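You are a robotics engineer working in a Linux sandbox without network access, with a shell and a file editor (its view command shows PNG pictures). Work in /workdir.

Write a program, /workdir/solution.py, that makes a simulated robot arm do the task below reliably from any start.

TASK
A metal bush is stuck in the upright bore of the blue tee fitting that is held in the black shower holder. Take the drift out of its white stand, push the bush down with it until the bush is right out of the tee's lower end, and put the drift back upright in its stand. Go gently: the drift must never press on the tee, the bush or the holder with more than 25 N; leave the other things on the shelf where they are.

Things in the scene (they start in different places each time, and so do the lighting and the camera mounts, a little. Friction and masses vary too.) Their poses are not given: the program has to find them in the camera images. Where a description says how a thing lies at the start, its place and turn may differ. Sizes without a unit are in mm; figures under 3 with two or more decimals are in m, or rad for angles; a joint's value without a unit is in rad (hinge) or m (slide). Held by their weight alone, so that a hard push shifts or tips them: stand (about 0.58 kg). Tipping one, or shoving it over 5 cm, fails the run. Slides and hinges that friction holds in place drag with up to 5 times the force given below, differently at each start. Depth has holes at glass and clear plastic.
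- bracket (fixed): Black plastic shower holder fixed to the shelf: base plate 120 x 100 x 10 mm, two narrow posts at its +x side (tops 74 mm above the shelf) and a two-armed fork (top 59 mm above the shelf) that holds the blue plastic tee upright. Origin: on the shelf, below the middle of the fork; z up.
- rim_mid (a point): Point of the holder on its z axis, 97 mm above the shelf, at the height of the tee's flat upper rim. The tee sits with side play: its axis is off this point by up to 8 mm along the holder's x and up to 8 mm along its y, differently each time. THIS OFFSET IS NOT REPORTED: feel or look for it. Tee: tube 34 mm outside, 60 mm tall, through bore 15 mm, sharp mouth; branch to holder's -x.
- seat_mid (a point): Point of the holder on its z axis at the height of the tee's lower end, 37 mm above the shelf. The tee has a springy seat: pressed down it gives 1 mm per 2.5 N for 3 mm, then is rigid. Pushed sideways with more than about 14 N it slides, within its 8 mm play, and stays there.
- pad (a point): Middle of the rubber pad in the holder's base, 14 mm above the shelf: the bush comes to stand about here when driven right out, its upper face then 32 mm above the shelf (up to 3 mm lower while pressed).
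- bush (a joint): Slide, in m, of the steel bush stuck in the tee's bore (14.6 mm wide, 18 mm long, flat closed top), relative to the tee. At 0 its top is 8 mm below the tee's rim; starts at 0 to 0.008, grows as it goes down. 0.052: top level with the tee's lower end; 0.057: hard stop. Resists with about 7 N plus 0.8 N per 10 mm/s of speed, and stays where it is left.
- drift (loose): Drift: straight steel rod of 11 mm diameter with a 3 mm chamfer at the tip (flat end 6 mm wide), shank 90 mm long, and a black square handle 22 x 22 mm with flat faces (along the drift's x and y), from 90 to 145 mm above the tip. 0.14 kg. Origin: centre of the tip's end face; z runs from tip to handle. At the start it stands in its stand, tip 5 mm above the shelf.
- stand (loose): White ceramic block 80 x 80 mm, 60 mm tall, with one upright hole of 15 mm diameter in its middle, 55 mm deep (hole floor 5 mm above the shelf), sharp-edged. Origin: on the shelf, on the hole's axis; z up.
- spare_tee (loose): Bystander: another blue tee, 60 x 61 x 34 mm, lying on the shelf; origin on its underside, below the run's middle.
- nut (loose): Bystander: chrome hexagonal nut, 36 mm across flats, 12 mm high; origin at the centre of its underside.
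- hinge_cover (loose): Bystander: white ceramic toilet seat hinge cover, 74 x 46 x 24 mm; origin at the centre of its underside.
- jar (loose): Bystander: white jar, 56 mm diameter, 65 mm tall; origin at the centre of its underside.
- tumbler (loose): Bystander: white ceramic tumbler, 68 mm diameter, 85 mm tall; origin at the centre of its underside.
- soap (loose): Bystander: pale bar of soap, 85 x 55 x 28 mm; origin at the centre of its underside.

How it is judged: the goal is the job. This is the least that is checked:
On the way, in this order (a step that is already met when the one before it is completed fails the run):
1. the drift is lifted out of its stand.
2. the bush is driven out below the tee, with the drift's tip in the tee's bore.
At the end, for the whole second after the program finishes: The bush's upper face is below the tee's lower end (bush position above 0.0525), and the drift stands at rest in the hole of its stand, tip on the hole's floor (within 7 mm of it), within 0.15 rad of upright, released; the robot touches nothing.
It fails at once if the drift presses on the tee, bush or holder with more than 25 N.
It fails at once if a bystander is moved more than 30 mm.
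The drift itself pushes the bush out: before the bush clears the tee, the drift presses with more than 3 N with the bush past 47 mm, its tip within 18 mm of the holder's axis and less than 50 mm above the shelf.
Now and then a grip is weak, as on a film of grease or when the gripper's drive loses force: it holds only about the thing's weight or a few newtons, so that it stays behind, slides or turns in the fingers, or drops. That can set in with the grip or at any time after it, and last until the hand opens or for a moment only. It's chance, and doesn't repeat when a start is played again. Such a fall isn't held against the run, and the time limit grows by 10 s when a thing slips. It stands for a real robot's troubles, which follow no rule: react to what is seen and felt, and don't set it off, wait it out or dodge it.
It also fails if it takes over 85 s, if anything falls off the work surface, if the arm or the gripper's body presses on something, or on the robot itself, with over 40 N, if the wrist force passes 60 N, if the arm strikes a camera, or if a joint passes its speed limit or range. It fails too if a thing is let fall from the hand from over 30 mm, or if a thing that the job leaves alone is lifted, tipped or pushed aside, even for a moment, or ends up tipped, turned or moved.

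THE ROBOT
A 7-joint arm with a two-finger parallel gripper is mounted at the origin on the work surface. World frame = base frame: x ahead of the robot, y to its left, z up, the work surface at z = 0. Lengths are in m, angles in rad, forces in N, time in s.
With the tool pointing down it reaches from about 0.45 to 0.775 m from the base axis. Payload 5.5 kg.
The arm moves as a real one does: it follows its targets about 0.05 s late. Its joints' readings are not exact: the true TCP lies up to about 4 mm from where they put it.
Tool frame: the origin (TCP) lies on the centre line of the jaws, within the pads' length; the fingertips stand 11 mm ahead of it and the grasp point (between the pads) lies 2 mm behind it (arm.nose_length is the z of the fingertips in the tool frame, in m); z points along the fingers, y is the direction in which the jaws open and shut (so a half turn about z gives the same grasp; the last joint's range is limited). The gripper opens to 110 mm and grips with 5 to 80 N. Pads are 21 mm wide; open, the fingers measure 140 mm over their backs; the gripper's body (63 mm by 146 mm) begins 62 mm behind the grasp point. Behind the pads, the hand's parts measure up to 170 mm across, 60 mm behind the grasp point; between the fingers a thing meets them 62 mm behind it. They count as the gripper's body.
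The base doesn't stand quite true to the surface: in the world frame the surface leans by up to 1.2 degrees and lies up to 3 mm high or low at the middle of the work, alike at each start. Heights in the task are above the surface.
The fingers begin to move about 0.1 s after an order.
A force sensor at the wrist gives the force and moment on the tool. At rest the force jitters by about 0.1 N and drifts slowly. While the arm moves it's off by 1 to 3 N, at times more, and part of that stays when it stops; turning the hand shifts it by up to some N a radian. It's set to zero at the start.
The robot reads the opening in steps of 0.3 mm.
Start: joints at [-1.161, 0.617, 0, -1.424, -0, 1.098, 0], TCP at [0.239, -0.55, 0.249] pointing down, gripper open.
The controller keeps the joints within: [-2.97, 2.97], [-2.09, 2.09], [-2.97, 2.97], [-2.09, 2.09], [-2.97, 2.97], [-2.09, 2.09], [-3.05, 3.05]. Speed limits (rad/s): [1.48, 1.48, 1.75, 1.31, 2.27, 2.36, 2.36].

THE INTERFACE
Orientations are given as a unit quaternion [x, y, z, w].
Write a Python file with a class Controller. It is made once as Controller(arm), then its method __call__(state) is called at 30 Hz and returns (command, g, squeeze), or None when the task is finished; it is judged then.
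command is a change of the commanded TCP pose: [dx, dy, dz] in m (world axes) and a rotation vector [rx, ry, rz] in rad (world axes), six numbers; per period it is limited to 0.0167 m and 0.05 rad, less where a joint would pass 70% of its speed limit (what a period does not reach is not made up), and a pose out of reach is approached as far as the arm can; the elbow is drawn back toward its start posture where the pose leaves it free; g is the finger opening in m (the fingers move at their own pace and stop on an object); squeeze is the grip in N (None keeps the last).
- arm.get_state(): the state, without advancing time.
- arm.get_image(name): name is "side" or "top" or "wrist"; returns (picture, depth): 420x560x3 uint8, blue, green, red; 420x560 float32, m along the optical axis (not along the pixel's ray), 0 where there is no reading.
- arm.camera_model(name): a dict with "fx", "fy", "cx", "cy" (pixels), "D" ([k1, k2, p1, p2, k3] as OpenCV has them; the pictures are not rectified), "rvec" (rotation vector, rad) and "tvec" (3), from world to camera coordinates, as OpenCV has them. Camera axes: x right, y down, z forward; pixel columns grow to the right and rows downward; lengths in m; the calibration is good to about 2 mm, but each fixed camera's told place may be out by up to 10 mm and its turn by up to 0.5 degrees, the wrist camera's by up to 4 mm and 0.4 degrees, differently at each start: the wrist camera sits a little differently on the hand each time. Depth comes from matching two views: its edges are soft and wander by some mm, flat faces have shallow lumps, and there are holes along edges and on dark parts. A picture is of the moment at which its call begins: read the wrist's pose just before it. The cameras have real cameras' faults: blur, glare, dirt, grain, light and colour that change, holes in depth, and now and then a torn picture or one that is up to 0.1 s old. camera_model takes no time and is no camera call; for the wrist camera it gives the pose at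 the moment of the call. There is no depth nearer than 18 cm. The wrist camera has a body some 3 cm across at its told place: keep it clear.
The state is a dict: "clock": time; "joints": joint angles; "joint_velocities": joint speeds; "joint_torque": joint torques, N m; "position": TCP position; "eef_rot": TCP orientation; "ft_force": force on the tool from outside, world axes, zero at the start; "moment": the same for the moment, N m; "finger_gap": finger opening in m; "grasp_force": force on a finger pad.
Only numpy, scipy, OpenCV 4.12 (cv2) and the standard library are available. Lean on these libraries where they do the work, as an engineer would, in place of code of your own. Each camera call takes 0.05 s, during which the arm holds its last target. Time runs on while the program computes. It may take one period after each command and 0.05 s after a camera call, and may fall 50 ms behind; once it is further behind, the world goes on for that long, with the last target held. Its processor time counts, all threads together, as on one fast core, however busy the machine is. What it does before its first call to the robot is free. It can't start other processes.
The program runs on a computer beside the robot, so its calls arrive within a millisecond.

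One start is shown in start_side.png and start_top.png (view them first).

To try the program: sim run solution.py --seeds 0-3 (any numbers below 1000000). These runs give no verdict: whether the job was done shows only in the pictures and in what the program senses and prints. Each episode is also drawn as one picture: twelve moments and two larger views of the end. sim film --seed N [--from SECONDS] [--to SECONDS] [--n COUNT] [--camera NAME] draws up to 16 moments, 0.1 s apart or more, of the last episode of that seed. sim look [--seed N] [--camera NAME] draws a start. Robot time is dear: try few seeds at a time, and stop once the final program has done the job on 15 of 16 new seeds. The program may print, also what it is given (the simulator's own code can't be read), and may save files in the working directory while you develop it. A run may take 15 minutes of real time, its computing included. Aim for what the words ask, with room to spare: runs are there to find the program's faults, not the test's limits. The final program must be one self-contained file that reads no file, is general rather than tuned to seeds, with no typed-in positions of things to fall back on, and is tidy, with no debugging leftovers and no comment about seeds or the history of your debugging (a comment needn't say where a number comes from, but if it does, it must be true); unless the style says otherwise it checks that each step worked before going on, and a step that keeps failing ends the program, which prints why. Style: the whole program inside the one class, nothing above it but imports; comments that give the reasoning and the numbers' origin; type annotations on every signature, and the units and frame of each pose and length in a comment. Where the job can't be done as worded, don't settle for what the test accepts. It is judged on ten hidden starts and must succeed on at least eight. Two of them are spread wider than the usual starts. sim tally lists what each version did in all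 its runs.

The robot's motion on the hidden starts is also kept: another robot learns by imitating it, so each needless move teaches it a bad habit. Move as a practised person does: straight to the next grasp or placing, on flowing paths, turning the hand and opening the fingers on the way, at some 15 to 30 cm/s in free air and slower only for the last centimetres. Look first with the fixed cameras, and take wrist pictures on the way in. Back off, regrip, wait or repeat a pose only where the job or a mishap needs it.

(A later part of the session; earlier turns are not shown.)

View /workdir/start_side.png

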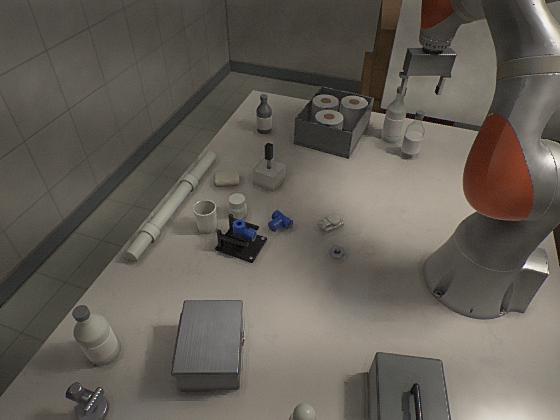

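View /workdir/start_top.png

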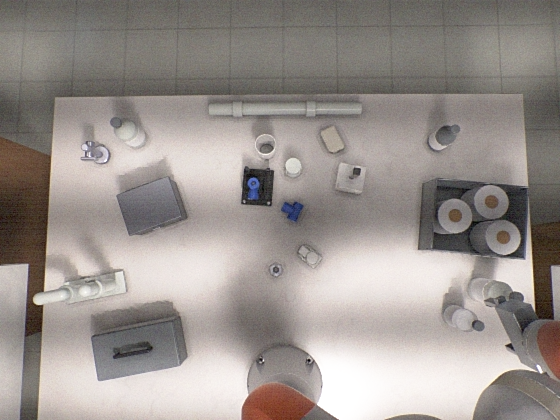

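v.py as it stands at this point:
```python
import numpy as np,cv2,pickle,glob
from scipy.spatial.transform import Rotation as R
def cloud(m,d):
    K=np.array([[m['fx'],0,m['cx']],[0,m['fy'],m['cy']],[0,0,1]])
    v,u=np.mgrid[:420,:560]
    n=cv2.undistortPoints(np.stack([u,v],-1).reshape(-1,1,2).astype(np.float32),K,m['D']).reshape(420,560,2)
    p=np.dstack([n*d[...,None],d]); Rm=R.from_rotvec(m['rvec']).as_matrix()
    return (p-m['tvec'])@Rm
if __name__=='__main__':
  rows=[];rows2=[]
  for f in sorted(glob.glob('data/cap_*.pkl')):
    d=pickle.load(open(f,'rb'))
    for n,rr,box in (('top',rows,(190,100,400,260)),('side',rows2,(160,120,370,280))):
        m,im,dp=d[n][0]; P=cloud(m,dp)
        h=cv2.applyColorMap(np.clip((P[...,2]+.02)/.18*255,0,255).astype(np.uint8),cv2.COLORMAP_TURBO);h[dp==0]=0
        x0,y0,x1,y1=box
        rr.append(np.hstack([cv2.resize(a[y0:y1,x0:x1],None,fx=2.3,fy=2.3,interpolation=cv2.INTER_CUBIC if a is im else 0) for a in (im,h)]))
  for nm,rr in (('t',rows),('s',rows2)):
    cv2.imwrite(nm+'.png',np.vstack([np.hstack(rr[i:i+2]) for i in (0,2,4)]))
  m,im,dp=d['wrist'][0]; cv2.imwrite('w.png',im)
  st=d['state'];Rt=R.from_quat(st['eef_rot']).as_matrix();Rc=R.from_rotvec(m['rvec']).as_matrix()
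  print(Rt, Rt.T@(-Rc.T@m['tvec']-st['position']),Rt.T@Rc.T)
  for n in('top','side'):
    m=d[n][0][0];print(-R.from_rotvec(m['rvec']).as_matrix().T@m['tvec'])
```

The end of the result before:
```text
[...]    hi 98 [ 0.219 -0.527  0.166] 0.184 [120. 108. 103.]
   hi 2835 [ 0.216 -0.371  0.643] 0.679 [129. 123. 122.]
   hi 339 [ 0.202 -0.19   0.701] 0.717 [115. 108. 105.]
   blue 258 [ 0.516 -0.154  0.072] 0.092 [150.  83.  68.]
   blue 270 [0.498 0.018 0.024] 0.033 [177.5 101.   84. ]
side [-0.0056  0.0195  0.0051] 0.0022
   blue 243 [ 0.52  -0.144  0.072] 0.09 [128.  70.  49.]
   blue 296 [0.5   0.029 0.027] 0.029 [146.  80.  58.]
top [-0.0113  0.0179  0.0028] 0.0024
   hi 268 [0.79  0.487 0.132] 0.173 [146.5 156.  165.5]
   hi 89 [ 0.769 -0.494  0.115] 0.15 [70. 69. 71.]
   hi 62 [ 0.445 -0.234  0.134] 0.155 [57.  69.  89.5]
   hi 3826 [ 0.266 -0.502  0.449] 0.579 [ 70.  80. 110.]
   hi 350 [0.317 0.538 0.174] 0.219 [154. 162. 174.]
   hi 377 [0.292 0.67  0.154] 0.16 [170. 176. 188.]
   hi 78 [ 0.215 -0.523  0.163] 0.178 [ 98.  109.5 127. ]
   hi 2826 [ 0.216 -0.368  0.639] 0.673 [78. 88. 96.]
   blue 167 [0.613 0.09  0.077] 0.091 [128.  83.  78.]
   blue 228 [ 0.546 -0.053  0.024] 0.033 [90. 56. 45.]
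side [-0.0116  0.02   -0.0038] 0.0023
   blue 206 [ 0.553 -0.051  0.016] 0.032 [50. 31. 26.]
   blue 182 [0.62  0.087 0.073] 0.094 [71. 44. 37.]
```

```bash
cd /workdir; cat > cap2.py <<'E'
import numpy as np, pickle, time, cv2
from scipy.spatial.transform import Rotation as R
def cloud(m,d):
    K=np.array([[m['fx'],0,m['cx']],[0,m['fy'],m['cy']],[0,0,1]])
    v,u=np.mgrid[:420,:560]
    n=cv2.undistortPoints(np.stack([u,v],-1).reshape(-1,1,2).astype(np.float32),K,m['D']).reshape(420,560,2)
    p=np.dstack([n*d[...,None],d]); Rm=R.from_rotvec(m['rvec']).as_matrix()
    return (p-m['tvec'])@Rm
class Controller:
    def __init__(s, arm):
        s.arm=arm; s.g=s.run(); s.log=[]; s.pics=[]
    def __call__(s, st):
        s.st=st
        c=next(s.g,None)
        if c is not None: s.log.append((st,s.p.copy(),s.r.as_quat()))
        return c
    def snap(s,tag):
        st=s.arm.get_state();m=s.arm.camera_model('wrist');s.pics.append((tag,st,m)+tuple(s.arm.get_image('wrist')))
    def go(s,p,r,T,snap=0):
        p0,r0=s.p,s.r;dr=(r*r0.inv()).as_rotvec();n=int(T*30)
        for i in range(1,n+7):
            u=min(1,i/n);u=u*u*(3-2*u);q=p0+(p-p0)*u;rr=R.from_rotvec(dr*u)*r0
            c=np.r_[q-s.p,(rr*s.r.inv()).as_rotvec()];s.p,s.r=q,rr
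            yield c,0.06,None
            if snap and i%snap==0 and i>n/2: s.snap('move')
    def run(s):
        m=s.arm.camera_model('top');im,dp=s.arm.get_image('top');P=cloud(m,dp)
        ok=(dp>0)&(P[...,0]>.35)&(P[...,0]<.75)&(abs(P[...,1])<.4)
        Q=P[ok][::7];A=np.c_[Q[:,:2],np.ones(len(Q))];k=abs(Q[:,2])<.025
        for t in(.012,.006,.005): c=np.linalg.lstsq(A[k],Q[k,2],rcond=None)[0];k=abs(A@c-Q[:,2])<t
        H=P[...,2]-P[...,:2]@c[:2]-c[2]
        h=np.median(P[ok&(H>.135)&(H<.17)],0);b=im.astype(float);bl=(b[...,0]-b[...,2])/(b[...,0]+b[...,2]+10)
        t=np.median(P[ok&(H>.085)&(bl>.08)],0);print(h,t,c)
        s.p=s.st['position'].copy();s.r=R.from_quat(s.st['eef_rot'])
        a=np.arctan2(h[1],h[0])+np.pi
        r=R.from_euler('z',a)*R.from_euler('x',np.pi)
        yield from s.go(np.r_[h[:2],.26],r,3,8);s.snap('h26')
        for z in(.22,.18): yield from s.go(np.r_[h[:2],z],r,.5);s.snap('h%.2f'%z)
        yield from s.go(np.r_[t[:2],.25],r,1.5,8);s.snap('t25')
        yield from s.go(np.r_[t[:2],.22],r,.5);s.snap('t22')
        pickle.dump((s.log,s.pics,h,t,c),open('data/hov_%d.pkl'%time.time_ns(),'wb'))
E
sim run cap2.py --seeds 0-2
cat > t2.py <<'E'
from v import *
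rows=[]
for f in sorted(glob.glob('data/hov_*.pkl')):
    log,pics,h,t,c=pickle.load(open(f,'rb'))
    a=[];b=[]
    for tag,st,m,im,dp in pics:
        if tag=='move':continue
        P=cloud(m,dp);H=cv2.applyColorMap(np.clip((P[...,2]+.02)/.18*255,0,255).astype(np.uint8),cv2.COLORMAP_TURBO);H[dp==0]=0
        a.append(cv2.resize(im[150:300,215:345],None,fx=3,fy=3,interpolation=cv2.INTER_CUBIC));b.append(cv2.resize(H[150:300,215:345],None,fx=3,fy=3,interpolation=0))
    rows.append(np.hstack(a));rows.append(np.hstack(b)[::2])
cv2.imwrite('t.png',np.vstack(rows))
for st,p,q in log[::5]:print(round(st['clock'],3),p.round(4),((st['position']-p)*1e3).round(1),st['ft_force'].round(1),round(st['finger_gap'],4))
E
python3 t2.py
```

View /workdir/t.png

```text
seed 0: ran (9.15 s)
  peaks (forces smoothed over 0.04 s; joint_speed as a share of its limit): {'wrist_N': 8.7, 'joint_speed': 0.33}
  printed:
    [ 0.59159807 -0.10091031  0.14848518] [0.6593507  0.16250952 0.0969654 ] [-0.01064647  0.0169916   0.01040054]
seed 1: ran (9.15 s)
  peaks (forces smoothed over 0.04 s; joint_speed as a share of its limit): {'wrist_N': 13.48, 'joint_speed': 0.58}
  printed:
    [0.43777919 0.30960685 0.15101512] [ 0.49400015 -0.08454623  0.08576197] [-0.00781931  0.0241993   0.00228273]
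seed 2: ran (9.15 s)
  peaks (forces smoothed over 0.04 s; joint_speed as a share of its limit): {'wrist_N': 9.21, 'joint_speed': 0.32}
  printed:
    [ 0.59102545 -0.18495925  0.14514259] [0.57224409 0.10598373 0.09651894] [-0.00560401  0.01865382  0.00553374]
seed 0 drawn, picture: /workdir/pics/film_9_0.png
seed 1 drawn, picture: /workdir/pics/film_9_1.png
seed 2 drawn, picture: /workdir/pics/film_9_2.png
3 run
0.0 [ 0.2391 -0.55    0.2485] [-0.1 -0.3 -0. ] [0. 0. 0.] 0.1105
0.217 [ 0.2416 -0.5394  0.2487] [-1.7 -6.9 -0.1] [ 0.1 -1.4 -0.2] 0.0963
0.383 [ 0.2472 -0.5149  0.249 ] [ -3.1 -13.2  -0.2] [-1.1 -1.9 -0.1] 0.0616
0.55 [ 0.2557 -0.4785  0.2495] [ -4.4 -18.7  -0.3] [0.3 0.7 0.9] 0.0599
0.717 [ 0.2665 -0.4317  0.2501] [ -5.4 -23.4  -0.3] [ 0.5 -0.8 -1.7] 0.0599
0.883 [ 0.2792 -0.3765  0.2508] [ -6.2 -27.2  -0.3] [-0.7 -0.6 -0. ] 0.0599
1.05 [ 0.2935 -0.3145  0.2517] [ -6.9 -30.2  -0.4] [-1.5 -0.6  1.5] 0.0599
1.217 [ 0.309  -0.2476  0.2526] [ -7.4 -32.3  -0.4] [-0.1  0.3 -0.5] 0.0599
1.383 [ 0.3252 -0.1775  0.2535] [ -7.6 -33.6  -0.4] [0.3 2.1 0.4] 0.0599
1.55 [ 0.3417 -0.106   0.2544] [  0.9 -38.4   3.9] [0.9 1.  0.7] 0.0599
1.767 [ 0.3582 -0.0349  0.2554] [  4.5 -38.1   5.5] [-3.7 -9.2  0. ] 0.0599
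1.933 [0.3741 0.0342 0.2563] [  4.5 -38.    5.6] [ 2.   2.4 -0.4] 0.0599
2.15 [0.3892 0.0993 0.2572] [  4.9 -36.4   5.6] [ 0.7  3.3 -0.5] 0.0599
2.367 [0.4029 0.1588 0.258 ] [  6.9 -26.6   5.7] [ -2.1 -11.4   1.1] 0.0599
2.533 [0.4149 0.2108 0.2587] [  6.5 -29.3   5.7] [-0.4  3.4  0.5] 0.0599
2.75 [0.4248 0.2537 0.2593] [  7.5 -25.    5.7] [-0.  -0.6  1.7] 0.0599
2.917 [0.4322 0.2855 0.2597] [  8.8 -19.1   5.8] [-0.4  1.6 -0.2] 0.0599
3.133 [0.4366 0.3047 0.2599] [ 10.2 -13.    5.9] [-0.4  2.4  0.7] 0.0599
3.35 [0.4378 0.3096 0.26  ] [11.8 -6.   5.9] [-0.3  0.7 -0.1] 0.0599
3.517 [0.4378 0.3096 0.26  ] [11.9 -5.4  6. ] [-0.1  1.   0.1] 0.0599
3.783 [0.4378 0.3096 0.2496] [12.1 -5.4 13.1] [0.5 1.6 1.8] 0.0599
3.95 [0.4378 0.3096 0.2304] [12.  -5.4 15.2] [-1.   0.8 -1.7] 0.0599
4.117 [0.4378 0.3096 0.22  ] [11.9 -5.5  8.8] [ 0.7  1.  -1.2] 0.0599
4.283 [0.4378 0.3096 0.22  ] [11.9 -5.5  5.9] [ 0.1  1.1 -0. ] 0.0599
4.5 [0.4378 0.3096 0.213 ] [12.  -5.4 11.6] [0.3 1.3 2.7] 0.0599
4.667 [0.4378 0.3096 0.1941] [12.  -5.4 15.5] [ 0.7  0.6 -0.2] 0.0599
4.833 [0.4378 0.3096 0.1805] [11.9 -5.5 10.7] [ 0.2  1.2 -1. ] 0.0599
5.0 [0.4378 0.3096 0.18  ] [11.9 -5.5  5.8] [-0.   0.7  0.1] 0.0599
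5.217 [0.4385 0.3046 0.1809] [11.3 -0.8  5.2] [-0.2  3.4 -0.4] 0.0599
5.383 [0.4425 0.2767 0.1859] [ 9.5 10.7  3.1] [-0.8  2.7 -1.6] 0.0599
5.55 [0.4491 0.2299 0.1942] [ 8.5 18.8  1.7] [1.  2.2 0.5] 0.0599
5.717 [0.4576 0.1709 0.2046] [ 7.8 23.8  0.8] [-1.2  2.1 -1.8] 0.0599
5.883 [0.4668 0.106  0.2162] [ 7.6 25.8  0.5] [-0.3  1.4 -0.5] 0.0599
6.1 [0.476  0.0417 0.2276] [ 7.6 25.3  0.6] [-0.7  4.4 -0.2] 0.0599
6.267 [ 0.4841 -0.0154  0.2377] [ 8.3 20.4  1.4] [0.2 0.  1.4] 0.0599
6.483 [ 0.4903 -0.0589  0.2454] [ 9.3 13.4  2.7] [ 0.2 -1.2 -0.6] 0.0599
6.7 [ 0.4937 -0.0823  0.2496] [10.8  2.4  4.6] [-1.3  2.3  0. ] 0.0599
6.867 [ 0.494  -0.0845  0.25  ] [12.  -5.7  6. ] [ 0.4  0.9 -0.1] 0.0599
7.133 [ 0.494  -0.0845  0.2485] [12.  -5.4  7.4] [0.3 1.5 0.8] 0.0599
7.3 [ 0.494  -0.0845  0.2365] [12.  -5.5 12.8] [-0.   0.3  0.3] 0.0599
7.467 [ 0.494  -0.0845  0.2231] [11.9 -5.4 11.7] [0.5 0.6 0.4] 0.0599
7.633 [ 0.494  -0.0845  0.22  ] [11.8 -5.4  6. ] [ 0.1  1.1 -1.3] 0.0599
```

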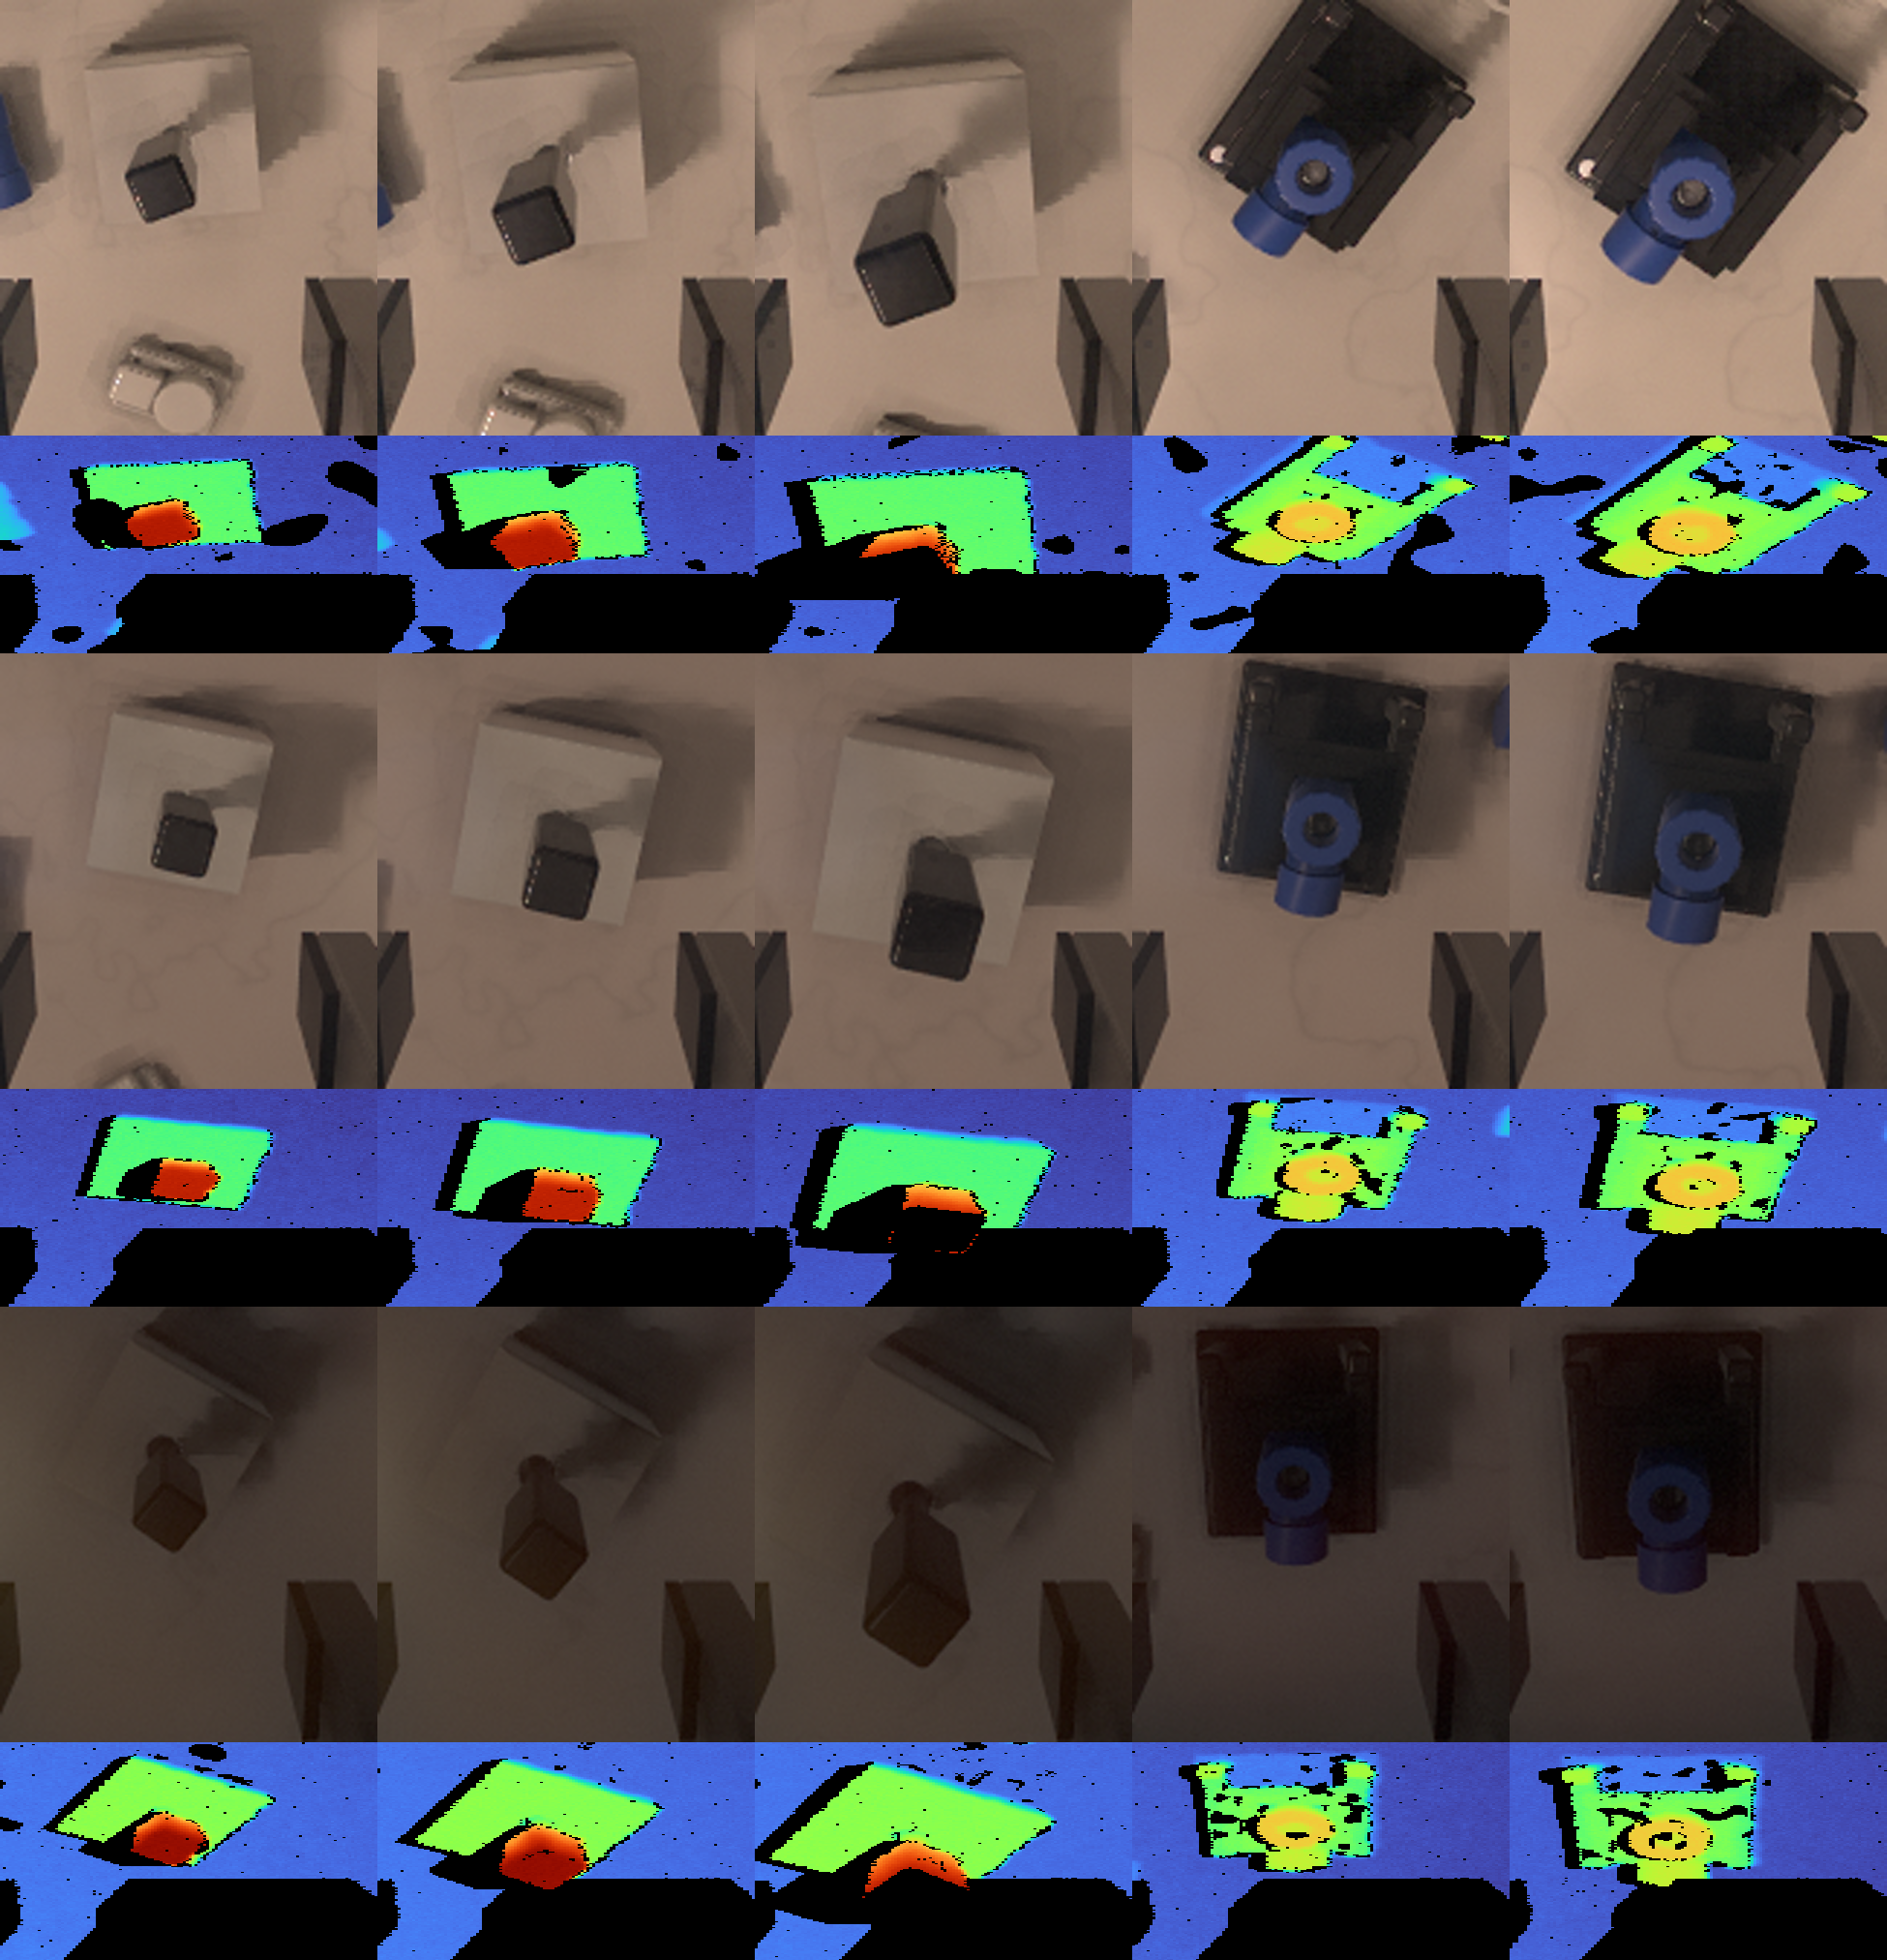

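```bash
cd /workdir; cat > t3.py <<'E'
from v import *
rows=[]
fs=sorted(glob.glob('data/cap_*.pkl'))
def proj(m,P): return cv2.projectPoints(np.array(P,float),m['rvec'],m['tvec'],np.array([[m['fx'],0,m['cx']],[0,m['fy'],m['cy']],[0,0,1]]),m['D'])[0][:,0]
for f in fs:
    d=pickle.load(open(f,'rb'));m,im,dp=d['wrist'][0];st=d['state'];Rt=R.from_quat(st['eef_rot'])
    c=im[220:310,140:420].astype(float);c=np.clip(c/np.percentile(c,80)*200,0,255).astype(np.uint8)
    c=cv2.resize(c,None,fx=3.4,fy=3.4,interpolation=cv2.INTER_CUBIC)
    g=st['finger_gap']/2
    for p in proj(m,st['position']+Rt.apply([[x,s*y,z] for s in(1,-1) for x in(-.0105,.0105) for y,z in((g,.011),(g+.01,.011),(g,-.015))])):
        cv2.circle(c,tuple(((p-[140,220]+.5)*3.4).astype(int)),2,(0,0,255),-1)
    rows.append(c)
cv2.imwrite('t.png',np.vstack([np.hstack(rows[i:i+2]) for i in(0,2,4)]))
E
python3 t3.py
```

View /workdir/t.png

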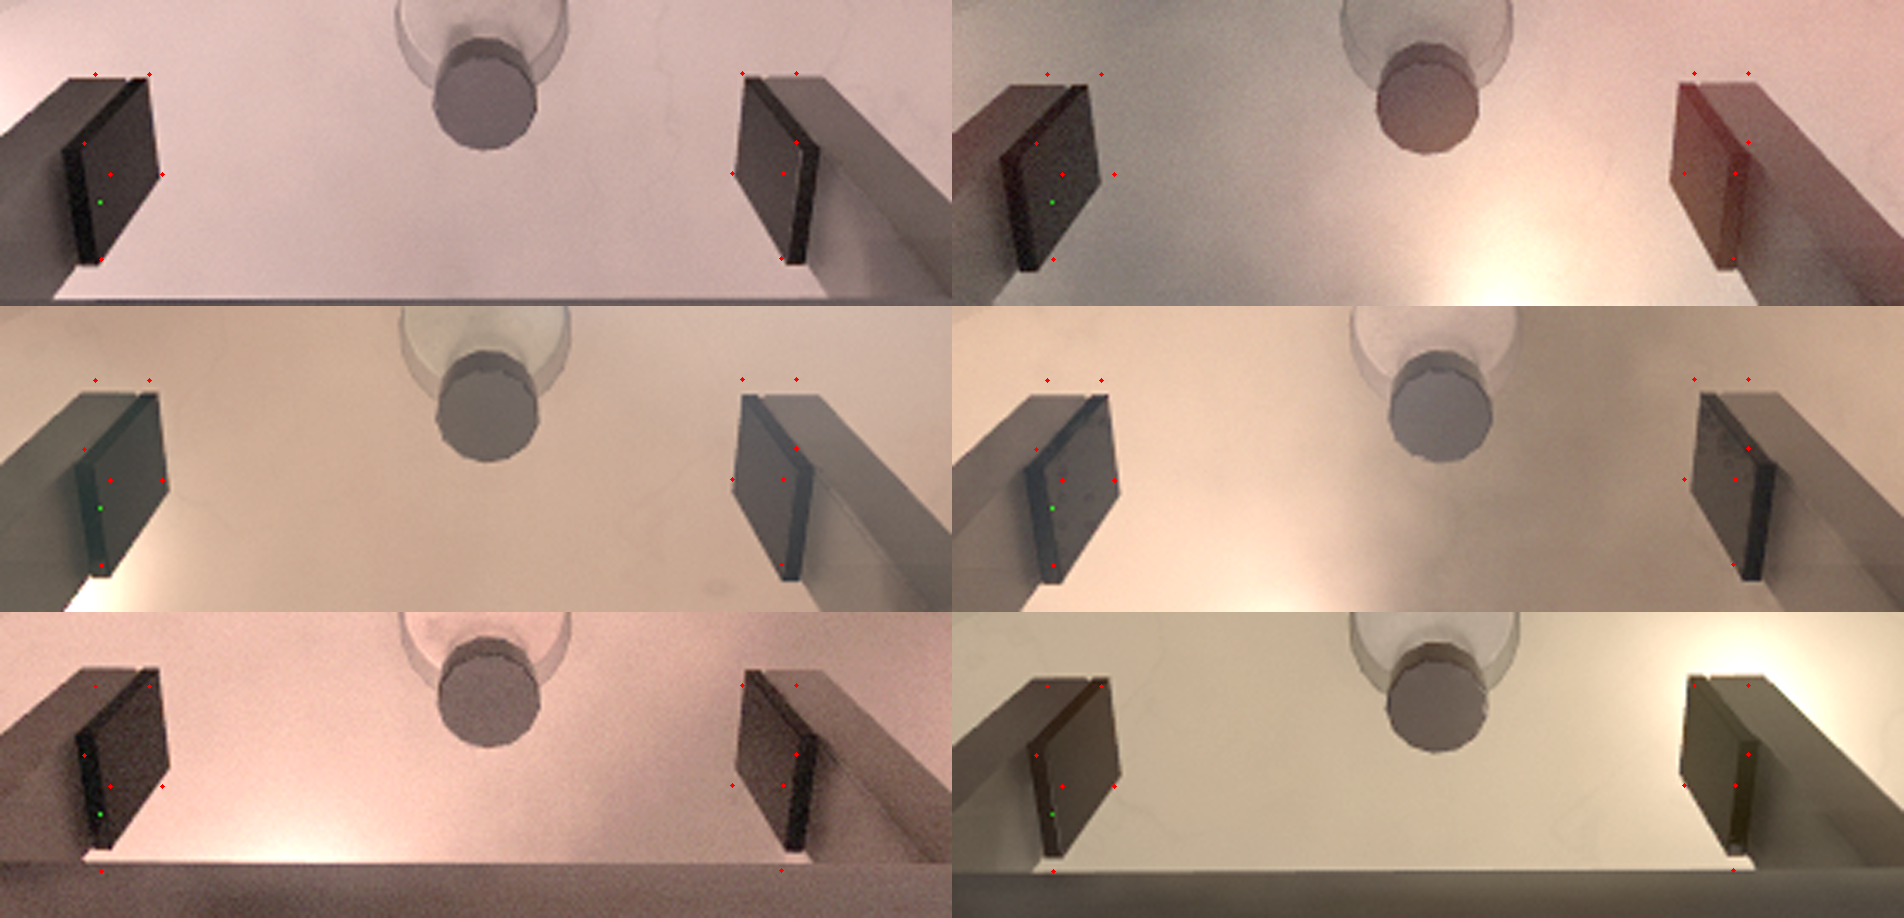

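```bash
cd /workdir; cat > per.py <<'E'
import numpy as np, cv2, itertools
from types import SimpleNamespace as NS
from scipy.spatial.transform import Rotation
def unit(v): return v/np.linalg.norm(v,axis=-1,keepdims=True)
class P:
    rays={}
    def view(s,name,m,im,dp,st,shift=np.zeros(3)):
        if name not in s.rays:
            K=np.array([[m['fx'],0,m['cx']],[0,m['fy'],m['cy']],[0,0,1]]);v,u=np.mgrid[:420,:560]
            n=cv2.undistortPoints(np.stack([u,v],-1).reshape(-1,1,2).astype(np.float32),K,m['D']).reshape(420,560,2)
            s.rays[name]=np.dstack([n,np.ones((420,560),np.float32)])
        R=Rotation.from_rotvec(m['rvec']).as_matrix();hand=Rotation.from_quat(st['eef_rot'])
        eye=-R.T@m['tvec']+hand.apply(shift)
        pts=(s.rays[name]*dp[...,None])@R.astype(np.float32)+eye.astype(np.float32)
        col=cv2.GaussianBlur(im.astype(np.float32),(0,0),0.7)
        grey=col.mean(2);grey/=np.percentile(grey[:290:4,::4],70)
        blue=(col[...,0]-col[...,2]);
        return NS(m=m,R=R,eye=eye,pts=pts,ok=dp>0,grey=grey,col=col,im=im,hand=hand,tcp=st['position'],gap=st['finger_gap'])
    def project(s,v,p):
        c=(p-v.eye)@v.R.T
        return (c[...,:2]/c[...,2:]*[v.m['fx'],v.m['fy']]+[v.m['cx'],v.m['cy']])
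    def contrast(s,v,img,p,out):
        step=out*np.linalg.norm(p-v.eye,axis=-1,keepdims=True)/v.m['fx']
        a,b=(cv2.remap(img,s.project(v,q).astype(np.float32),None,cv2.INTER_LINEAR,borderMode=cv2.BORDER_REPLICATE) for q in(p+step,p-step))
        return a-b
    def search(s,score,x,span,n=7,levels=4):
        g=np.array(list(itertools.product(np.linspace(-1,1,n),repeat=len(x))));span=np.array(span)
        for _ in range(levels):
            c=x+g*span;sc=score(c);x=c[sc.argmax()];span=span*2.2/(n-1)
        return x,sc.max()
    def fingers(s,v):
        t=np.linspace(.15,.85,6);g=v.gap/2;P=[];O=[]
        for sd in(1,-1):
            P+=[[-.0105,sd*(g+.015*k),.011] for k in t]+[[-.0105+.021*k,sd*g,.011] for k in t]+[[.0105,sd*g,.011-.022*k] for k in t]
            O+=[[-1,0,0]]*6+[[0,-sd,0]]*12
        P=np.array(P);O=v.hand.apply(O)
        def sc(c):
            return s.contrast(v,v.grey,v.tcp+(P-c[:,None])@v.hand.as_matrix().T,O).mean(1)
        x,q=s.search(sc,np.zeros(3),[.005]*3,9,3)
        return x,q,v.tcp+v.hand.apply(P-x)
    def outline(s,v,top,frame):
        # top (N,3), frame (N,3,3) columns x,y,z(up the drift)
        E=[];h=.011;t=np.linspace(-.7,.7,5)
        for a,b in((0,1),(0,2),(1,2)):
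            for sa in(1,-1):
                for sb in(1,-1):
                    for k in t:
                        p=np.zeros(3);p[a]=sa;p[b]=sb;p[3-a-b]=k;E.append((p*[h,h,.0275]-[0,0,.0275],np.eye(3)[a]*sa,np.eye(3)[b]*sb))
        E=np.array(E);p,na,nb=(E[:,i]@frame.transpose(0,2,1) for i in range(3));p=p+top[:,None]
        ray=unit(p-v.eye);da,db=(na*ray).sum(-1,keepdims=True),(nb*ray).sum(-1,keepdims=True)
        out=unit(na*abs(db)+nb*abs(da));w=(da*db<0)[...,0]
        return p,out,w
    def handle(s,v,guess,up,rad):
        near=v.ok&(np.linalg.norm(v.pts[...,:2]-guess[:2],axis=-1)<rad)&(abs(v.pts[...,2]-guess[2])<.025)
        q=v.pts[near]
        if len(q)<20:return None
        z=np.percentile(q[:,2],75);q=q[q[:,2]>z-.004];top=np.r_[q[:,:2].mean(0),np.median(q[:,2])]
        base=Rotation.align_vectors([up],[[0,0,1]])[0]
        def mod(c): return s.outline(v,np.c_[c[:,:2],np.full(len(c),top[2])],(base*Rotation.from_euler('z',c[:,2])).as_matrix())
        def sc(c):
            p,o,w=mod(c);return (np.clip(s.contrast(v,v.grey,p,o),-.1,.4)*w).sum(1)/w.sum(1)
        x,qq=s.search(sc,np.r_[top[:2],0],[.003,.003,.68],7,3)
        p,o,w=mod(x[None])
        return top,x,qq,p[w]
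    def rim(s,v,guess,up,rad):
        c=v.col;blue=(c[...,0]-c[...,2])/(c[...,0]+c[...,2]+10)
        near=v.ok&(np.linalg.norm(v.pts[...,:2]-guess[:2],axis=-1)<rad)&(abs(v.pts[...,2]-guess[2])<.02)
        q=v.pts[near]
        if len(q)<20:return None
        z=np.percentile(q[:,2],85);q=q[q[:,2]>z-.004];top=np.r_[q[:,:2].mean(0),np.median(q[:,2])]
        a=np.linspace(0,2*np.pi,24,endpoint=False);ring=np.c_[np.cos(a),np.sin(a),0*a]
        P=np.r_[ring*.0075,ring*.017];O=np.r_[ring,-ring]
        img=c[...,0]-c[...,2]*.8
        def sc(c): return s.contrast(v,img,np.c_[c,np.full(len(c),top[2])][:,None]+P,O).mean(1)
        x,qq=s.search(sc,top[:2],[.008]*2,13,3)
        return top,x,qq,np.r_[x,top[2]]+P
E
cat > t4.py <<'E'
from v import *
from per import *
import time
np.set_printoptions(suppress=True,linewidth=200)
s=P();rows=[]
for f in sorted(glob.glob('data/cap_*.pkl')):
    d=pickle.load(open(f,'rb'))
    for w in d['wrist']:
        v=s.view('wrist',*w,d['state']);x,q,_=s.fingers(v);print((x*1e3).round(2),round(q,2),end=' ')
    print()
for f in sorted(glob.glob('data/hov_*.pkl')):
    log,pics,h,t,c=pickle.load(open(f,'rb'));up=unit(np.r_[-c[:2],1]);a=[]
    for tag,st,m,im,dp in pics:
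        t0=time.time();v=s.view('wrist',m,im,dp,st);x,q,fp=s.fingers(v);t1=time.time()
        ish=np.linalg.norm(st['position'][:2]-h[:2])<np.linalg.norm(st['position'][:2]-t[:2]) or len(a)<5
        r=s.handle(v,h,up,.04) if ish else s.rim(v,t,up,.035)
        print(tag,st['position'].round(3),(x*1e3).round(1),round(q,2),r and((r[0]*1e3).round(1),(r[1]*1e3).round(1),round(float(r[2]),2)),round(t1-t0,3),round(time.time()-t1,3))
        if r:
            uv=s.project(v,r[3]);o=uv.mean(0).astype(int)-35;cr=cv2.getRectSubPix(im,(70,70),tuple(o+34.5)).astype(float)
            cr=cv2.resize(np.clip(cr/np.percentile(cr,95)*220,0,255).astype(np.uint8),None,fx=3,fy=3,interpolation=cv2.INTER_CUBIC)
            for p in uv:cv2.circle(cr,tuple(((p-o+.5)*3).astype(int)),1,(0,0,255),-1)
            a.append(cr)
    rows.append(np.hstack((a[::-1]+[a[0]*0]*9)[:9]))
cv2.imwrite('t.png',np.vstack(rows))
E
OMP_NUM_THREADS=1 python3 t4.py
```

View /workdir/t.png

```text
[0.   0.19 1.16] 0.54 [0.   0.19 1.16] 0.54 
[-1.81 -2.75  0.15] 0.39 [-1.81 -2.75  0.15] 0.4 
[-3.25  0.59 -1.41] 0.43 [-3.25  0.59 -1.41] 0.43 
[-2.69  1.25  1.  ] 0.38 [-2.69  1.25  1.  ] 0.38 
[ 2.59  1.   -2.41] 0.44 [ 2.59  1.   -2.41] 0.43 
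[ 0.53  0.09 -3.84] 0.61 [ 0.53  0.09 -3.84] 0.61 
move [ 0.425 -0.313  0.255] [-2.4  1.3  0.7] 0.38 (array([ 587.1, -100.1,  148.6], dtype=float32), array([ 585.1, -102. , -226.7]), 0.13) 0.029 0.043
move [ 0.471 -0.255  0.256] [-2.3  1.3  0.8] 0.37 (array([588.4, -96.6, 147.7], dtype=float32), array([588.4, -94.1, 113.1]), 0.28) 0.03 0.04
move [ 0.514 -0.2    0.257] [-2.4  1.3  0.9] 0.32 (array([588.8, -95.8, 147.3], dtype=float32), array([587.6, -93.3, 196.7]), 0.17) 0.029 0.039
move [ 0.55  -0.154  0.259] [-2.7  1.3  0.8] 0.36 (array([588.8, -95.5, 147.2], dtype=float32), array([588.1, -95.7, 165.7]), 0.27) 0.03 0.037
move [ 0.576 -0.121  0.259] [-2.4  1.3  0.8] 0.38 (array([588.6, -95.5, 147. ], dtype=float32), array([587.7, -95.9, 287.1]), 0.21) 0.027 0.039
move [ 0.59  -0.103  0.26 ] [-2.6  1.3  0.6] 0.38 (array([588.9, -95.8, 146.9], dtype=float32), array([588.1, -96.3, 113.1]), 0.24) 0.033 0.042
move [ 0.592 -0.101  0.26 ] [-2.4  1.3  0.7] 0.39 (array([588.2, -95.6, 147.1], dtype=float32), array([588.1, -96.1, 113.1]), 0.25) 0.032 0.042
h26 [ 0.592 -0.101  0.26 ] [-2.4  1.3  0.7] 0.39 (array([588.7, -95.5, 147. ], dtype=float32), array([587.9, -96.1, 143.6]), 0.25) 0.032 0.04
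h0.22 [ 0.592 -0.101  0.22 ] [-2.5  1.2  0.5] 0.4 (array([589.3, -95.9, 147.1], dtype=float32), array([589. , -96.4, 113.1]), 0.24) 0.029 0.044
h0.18 [ 0.592 -0.101  0.18 ] [-2.5  1.3  0.5] 0.38 (array([597.5, -97. , 133.1], dtype=float32), array([ 594. ,  -97.4, -536.4]), 0.09) 0.03 0.038
move [0.626 0.032 0.215] [-2.6  1.3  0.7] 0.37 (array([649.1, 161. ,  97.8], dtype=float32), array([648.4, 161.9]), 21.04) 0.027 0.022
move [0.643 0.099 0.233] [-2.7  1.3  0.9] 0.38 (array([649. , 161.4,  97.5], dtype=float32), array([649.4, 170.3]), 26.09) 0.033 0.019
move [0.656 0.148 0.246] [-2.5  1.3  0.2] 0.39 (array([649.3, 161.1,  97.4], dtype=float32), array([647.8, 161.6]), 31.66) 0.029 0.023
move [0.659 0.163 0.25 ] [-2.4  1.3  0.5] 0.38 (array([648.4, 161.9,  97.2], dtype=float32), array([647.5, 161.6]), 34.35) 0.028 0.019
t25 [0.659 0.163 0.25 ] [-2.4  1.3  0.4] 0.38 (array([648.6, 161.5,  97.3], dtype=float32), array([647.6, 161.7]), 32.9) 0.031 0.019
t22 [0.659 0.163 0.22 ] [-2.5  1.2  0.2] 0.41 (array([649.1, 161.5,  97.5], dtype=float32), array([648. , 161.5]), 33.83) 0.029 0.022
move [ 0.425 -0.358  0.255] [-3.3  0.7 -1.5] 0.33 (array([ 581.7, -184.1,  143.4], dtype=float32), array([ 581.3, -182.7, -475.5]), 0.34) 0.029 0.04
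move [ 0.471 -0.31   0.256] [-3.2  0.6 -1.3] 0.34 (array([ 584.7, -186.8,  143.1], dtype=float32), array([ 583.6, -184.6, -506. ]), 0.27) 0.027 0.036
move [ 0.513 -0.266  0.257] [-3.2  0.6 -1.3] 0.34 (array([ 584.3, -187.2,  143.5], dtype=float32), array([ 583.1, -186.3, -370.2]), 0.25) 0.028 0.037
move [ 0.549 -0.228  0.259] [-3.4  0.6 -1.7] 0.37 (array([ 584.2, -186.8,  143.7], dtype=float32), array([ 583.6, -186.8, -680. ]), 0.22) 0.034 0.037
move [ 0.576 -0.201  0.259] [-3.5  0.6 -1.4] 0.37 (array([ 584.4, -186.2,  143.8], dtype=float32), array([ 585.3, -183.9, -475.5]), 0.27) 0.03 0.037
move [ 0.59  -0.186  0.26 ] [-3.8  0.6 -1.2] 0.35 (array([ 583.8, -186.5,  143.8], dtype=float32), array([ 582.7, -186.7, -514.3]), 0.28) 0.029 0.038
move [ 0.591 -0.185  0.26 ] [-3.8  0.6 -1.2] 0.35 (array([ 584.4, -186.3,  143.9], dtype=float32), array([ 583. , -186.7, -483.8]), 0.27) 0.028 0.037
h26 [ 0.591 -0.185  0.26 ] [-3.8  0.6 -1.2] 0.35 (array([ 584.5, -186.1,  143.8], dtype=float32), array([ 582.9, -186.8, -483.8]), 0.27) 0.029 0.038
h0.22 [ 0.591 -0.185  0.22 ] [-3.4  0.6 -1.7] 0.36 (array([ 584.7, -186.5,  144.1], dtype=float32), array([ 583.7, -186.3, -453.3]), 0.27) 0.029 0.037
h0.18 [ 0.591 -0.185  0.18 ] [-3.4  0.6 -1.7] 0.38 (array([ 590.2, -190. ,  135. ], dtype=float32), array([ 585.7, -188.3, -453.3]), 0.16) 0.028 0.035
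move [ 0.582 -0.038  0.215] [-3.8  0.7 -1.1] 0.27 (array([575.6, 107.2,  95.2], dtype=float32), array([583.8,  98.4]), 2.73) 0.028 0.018
move [0.577 0.036 0.233] [-3.5  0.6 -0.5] 0.26 (array([560.9, 103.5,  95.7], dtype=float32), array([559.5, 113.2]), 15.84) 0.03 0.018
move [0.573 0.09  0.246] [-3.4  0.6 -1.7] 0.35 (array([561. , 103.8,  95.7], dtype=float32), array([559.6, 103.8]), 20.23) 0.029 0.019
move [0.572 0.106 0.25 ] [-3.5  0.6 -1.8] 0.39 (array([560.4, 103.6,  95.7], dtype=float32), array([559.4, 103.7]), 22.18) 0.03 0.018
t25 [0.572 0.106 0.25 ] [-3.5  0.6 -1.8] 0.39 (array([560.7, 103.3,  95.6], dtype=float32), array([559.5, 103.8]), 22.44) 0.03 0.02
t22 [0.572 0.106 0.22 ] [-3.3  0.6 -1.5] 0.39 (array([560.8, 104.1,  95.8], dtype=float32), array([559.9, 103.9]), 21.76) 0.031 0.02
move [ 0.356 -0.103  0.26 ] [ 0.  -1.6  4. ] 0.33 None 0.035 0.012
move [0.382 0.01  0.262] [-1.8 -2.5  0.2] 0.36 (array([440.1, 296.7, 133.2], dtype=float32), array([435.6, 301.2, 112.6]), 0.1) 0.032 0.038
move [0.406 0.114 0.263] [-1.9 -2.6 -0.1] 0.37 (array([439.1, 303.1, 153.5], dtype=float32), array([438.7, 305.3,   0. ]), 0.3) 0.029 0.047
move [0.426 0.202 0.265] [-2.  -2.6 -0.2] 0.36 (array([438.2, 299.1, 153.7], dtype=float32), array([437.8, 299.4,  52.6]), 0.23) 0.038 0.043
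move [0.441 0.266 0.265] [-2.  -2.7 -0.2] 0.36 (array([439.8, 297.2, 153.8], dtype=float32), array([438.1, 298.3, -83.1]), 0.26) 0.032 0.039
move [0.449 0.301 0.266] [-2.  -2.7 -0.2] 0.38 (array([438.2, 298.4, 154.3], dtype=float32), array([437.7, 297.6, -52.6]), 0.23) 0.031 0.039
move [0.45  0.304 0.266] [-2.  -2.7 -0.2] 0.38 (array([438.1, 298.6, 154.2], dtype=float32), array([437.5, 297.7, -83.1]), 0.23) 0.031 0.047
h26 [0.45  0.304 0.266] [-2.  -2.7 -0.2] 0.39 (array([437.9, 298.8, 154.1], dtype=float32), array([437.4, 297.8, -83.1]), 0.23) 0.033 0.041
h0.22 [0.45  0.304 0.226] [-2.  -2.7 -0.2] 0.38 (array([438.2, 298.5, 154.3], dtype=float32), array([438. , 297.6, -30.5]), 0.22) 0.033 0.038
h0.18 [0.45  0.304 0.186] [-2.  -2.7 -0.2] 0.39 (array([445.1, 302.4, 142.3], dtype=float32), array([444.2, 299.8, 710.5]), 0.14) 0.032 0.042
move [0.478 0.105 0.221] [-1.8 -2.7  0.3] 0.29 (array([489.3, -93.8,  93.3], dtype=float32), array([488.9, -94.4]), 10.42) 0.032 0.022
move [0.492 0.005 0.239] [-2.4 -2.7  0.3] 0.21 (array([496.1, -93.4,  93.1], dtype=float32), array([489.3, -94. ]), 7.01) 0.029 0.017
move [ 0.503 -0.069  0.252] [-1.8 -2.7  0.1] 0.27 (array([490.2, -93.1,  93.4], dtype=float32), array([489.6, -93.7]), 15.16) 0.03 0.02
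move [ 0.506 -0.09   0.256] [-1.8 -2.7  0.1] 0.29 (array([490.6, -92.5,  93.5], dtype=float32), array([489.8, -93.4]), 17.0) 0.033 0.024
t25 [ 0.506 -0.09   0.256] [-1.9 -2.7 -0. ] 0.29 (array([490.6, -92.5,  93.7], dtype=float32), array([489.9, -93.3]), 16.91) 0.038 0.02
t22 [ 0.506 -0.09   0.226] [-2.1 -2.7 -0.4] 0.3 (array([490.6, -92.9,  93.8], dtype=float32), array([490.2, -93.6]), 15.86) 0.032 0.021
```

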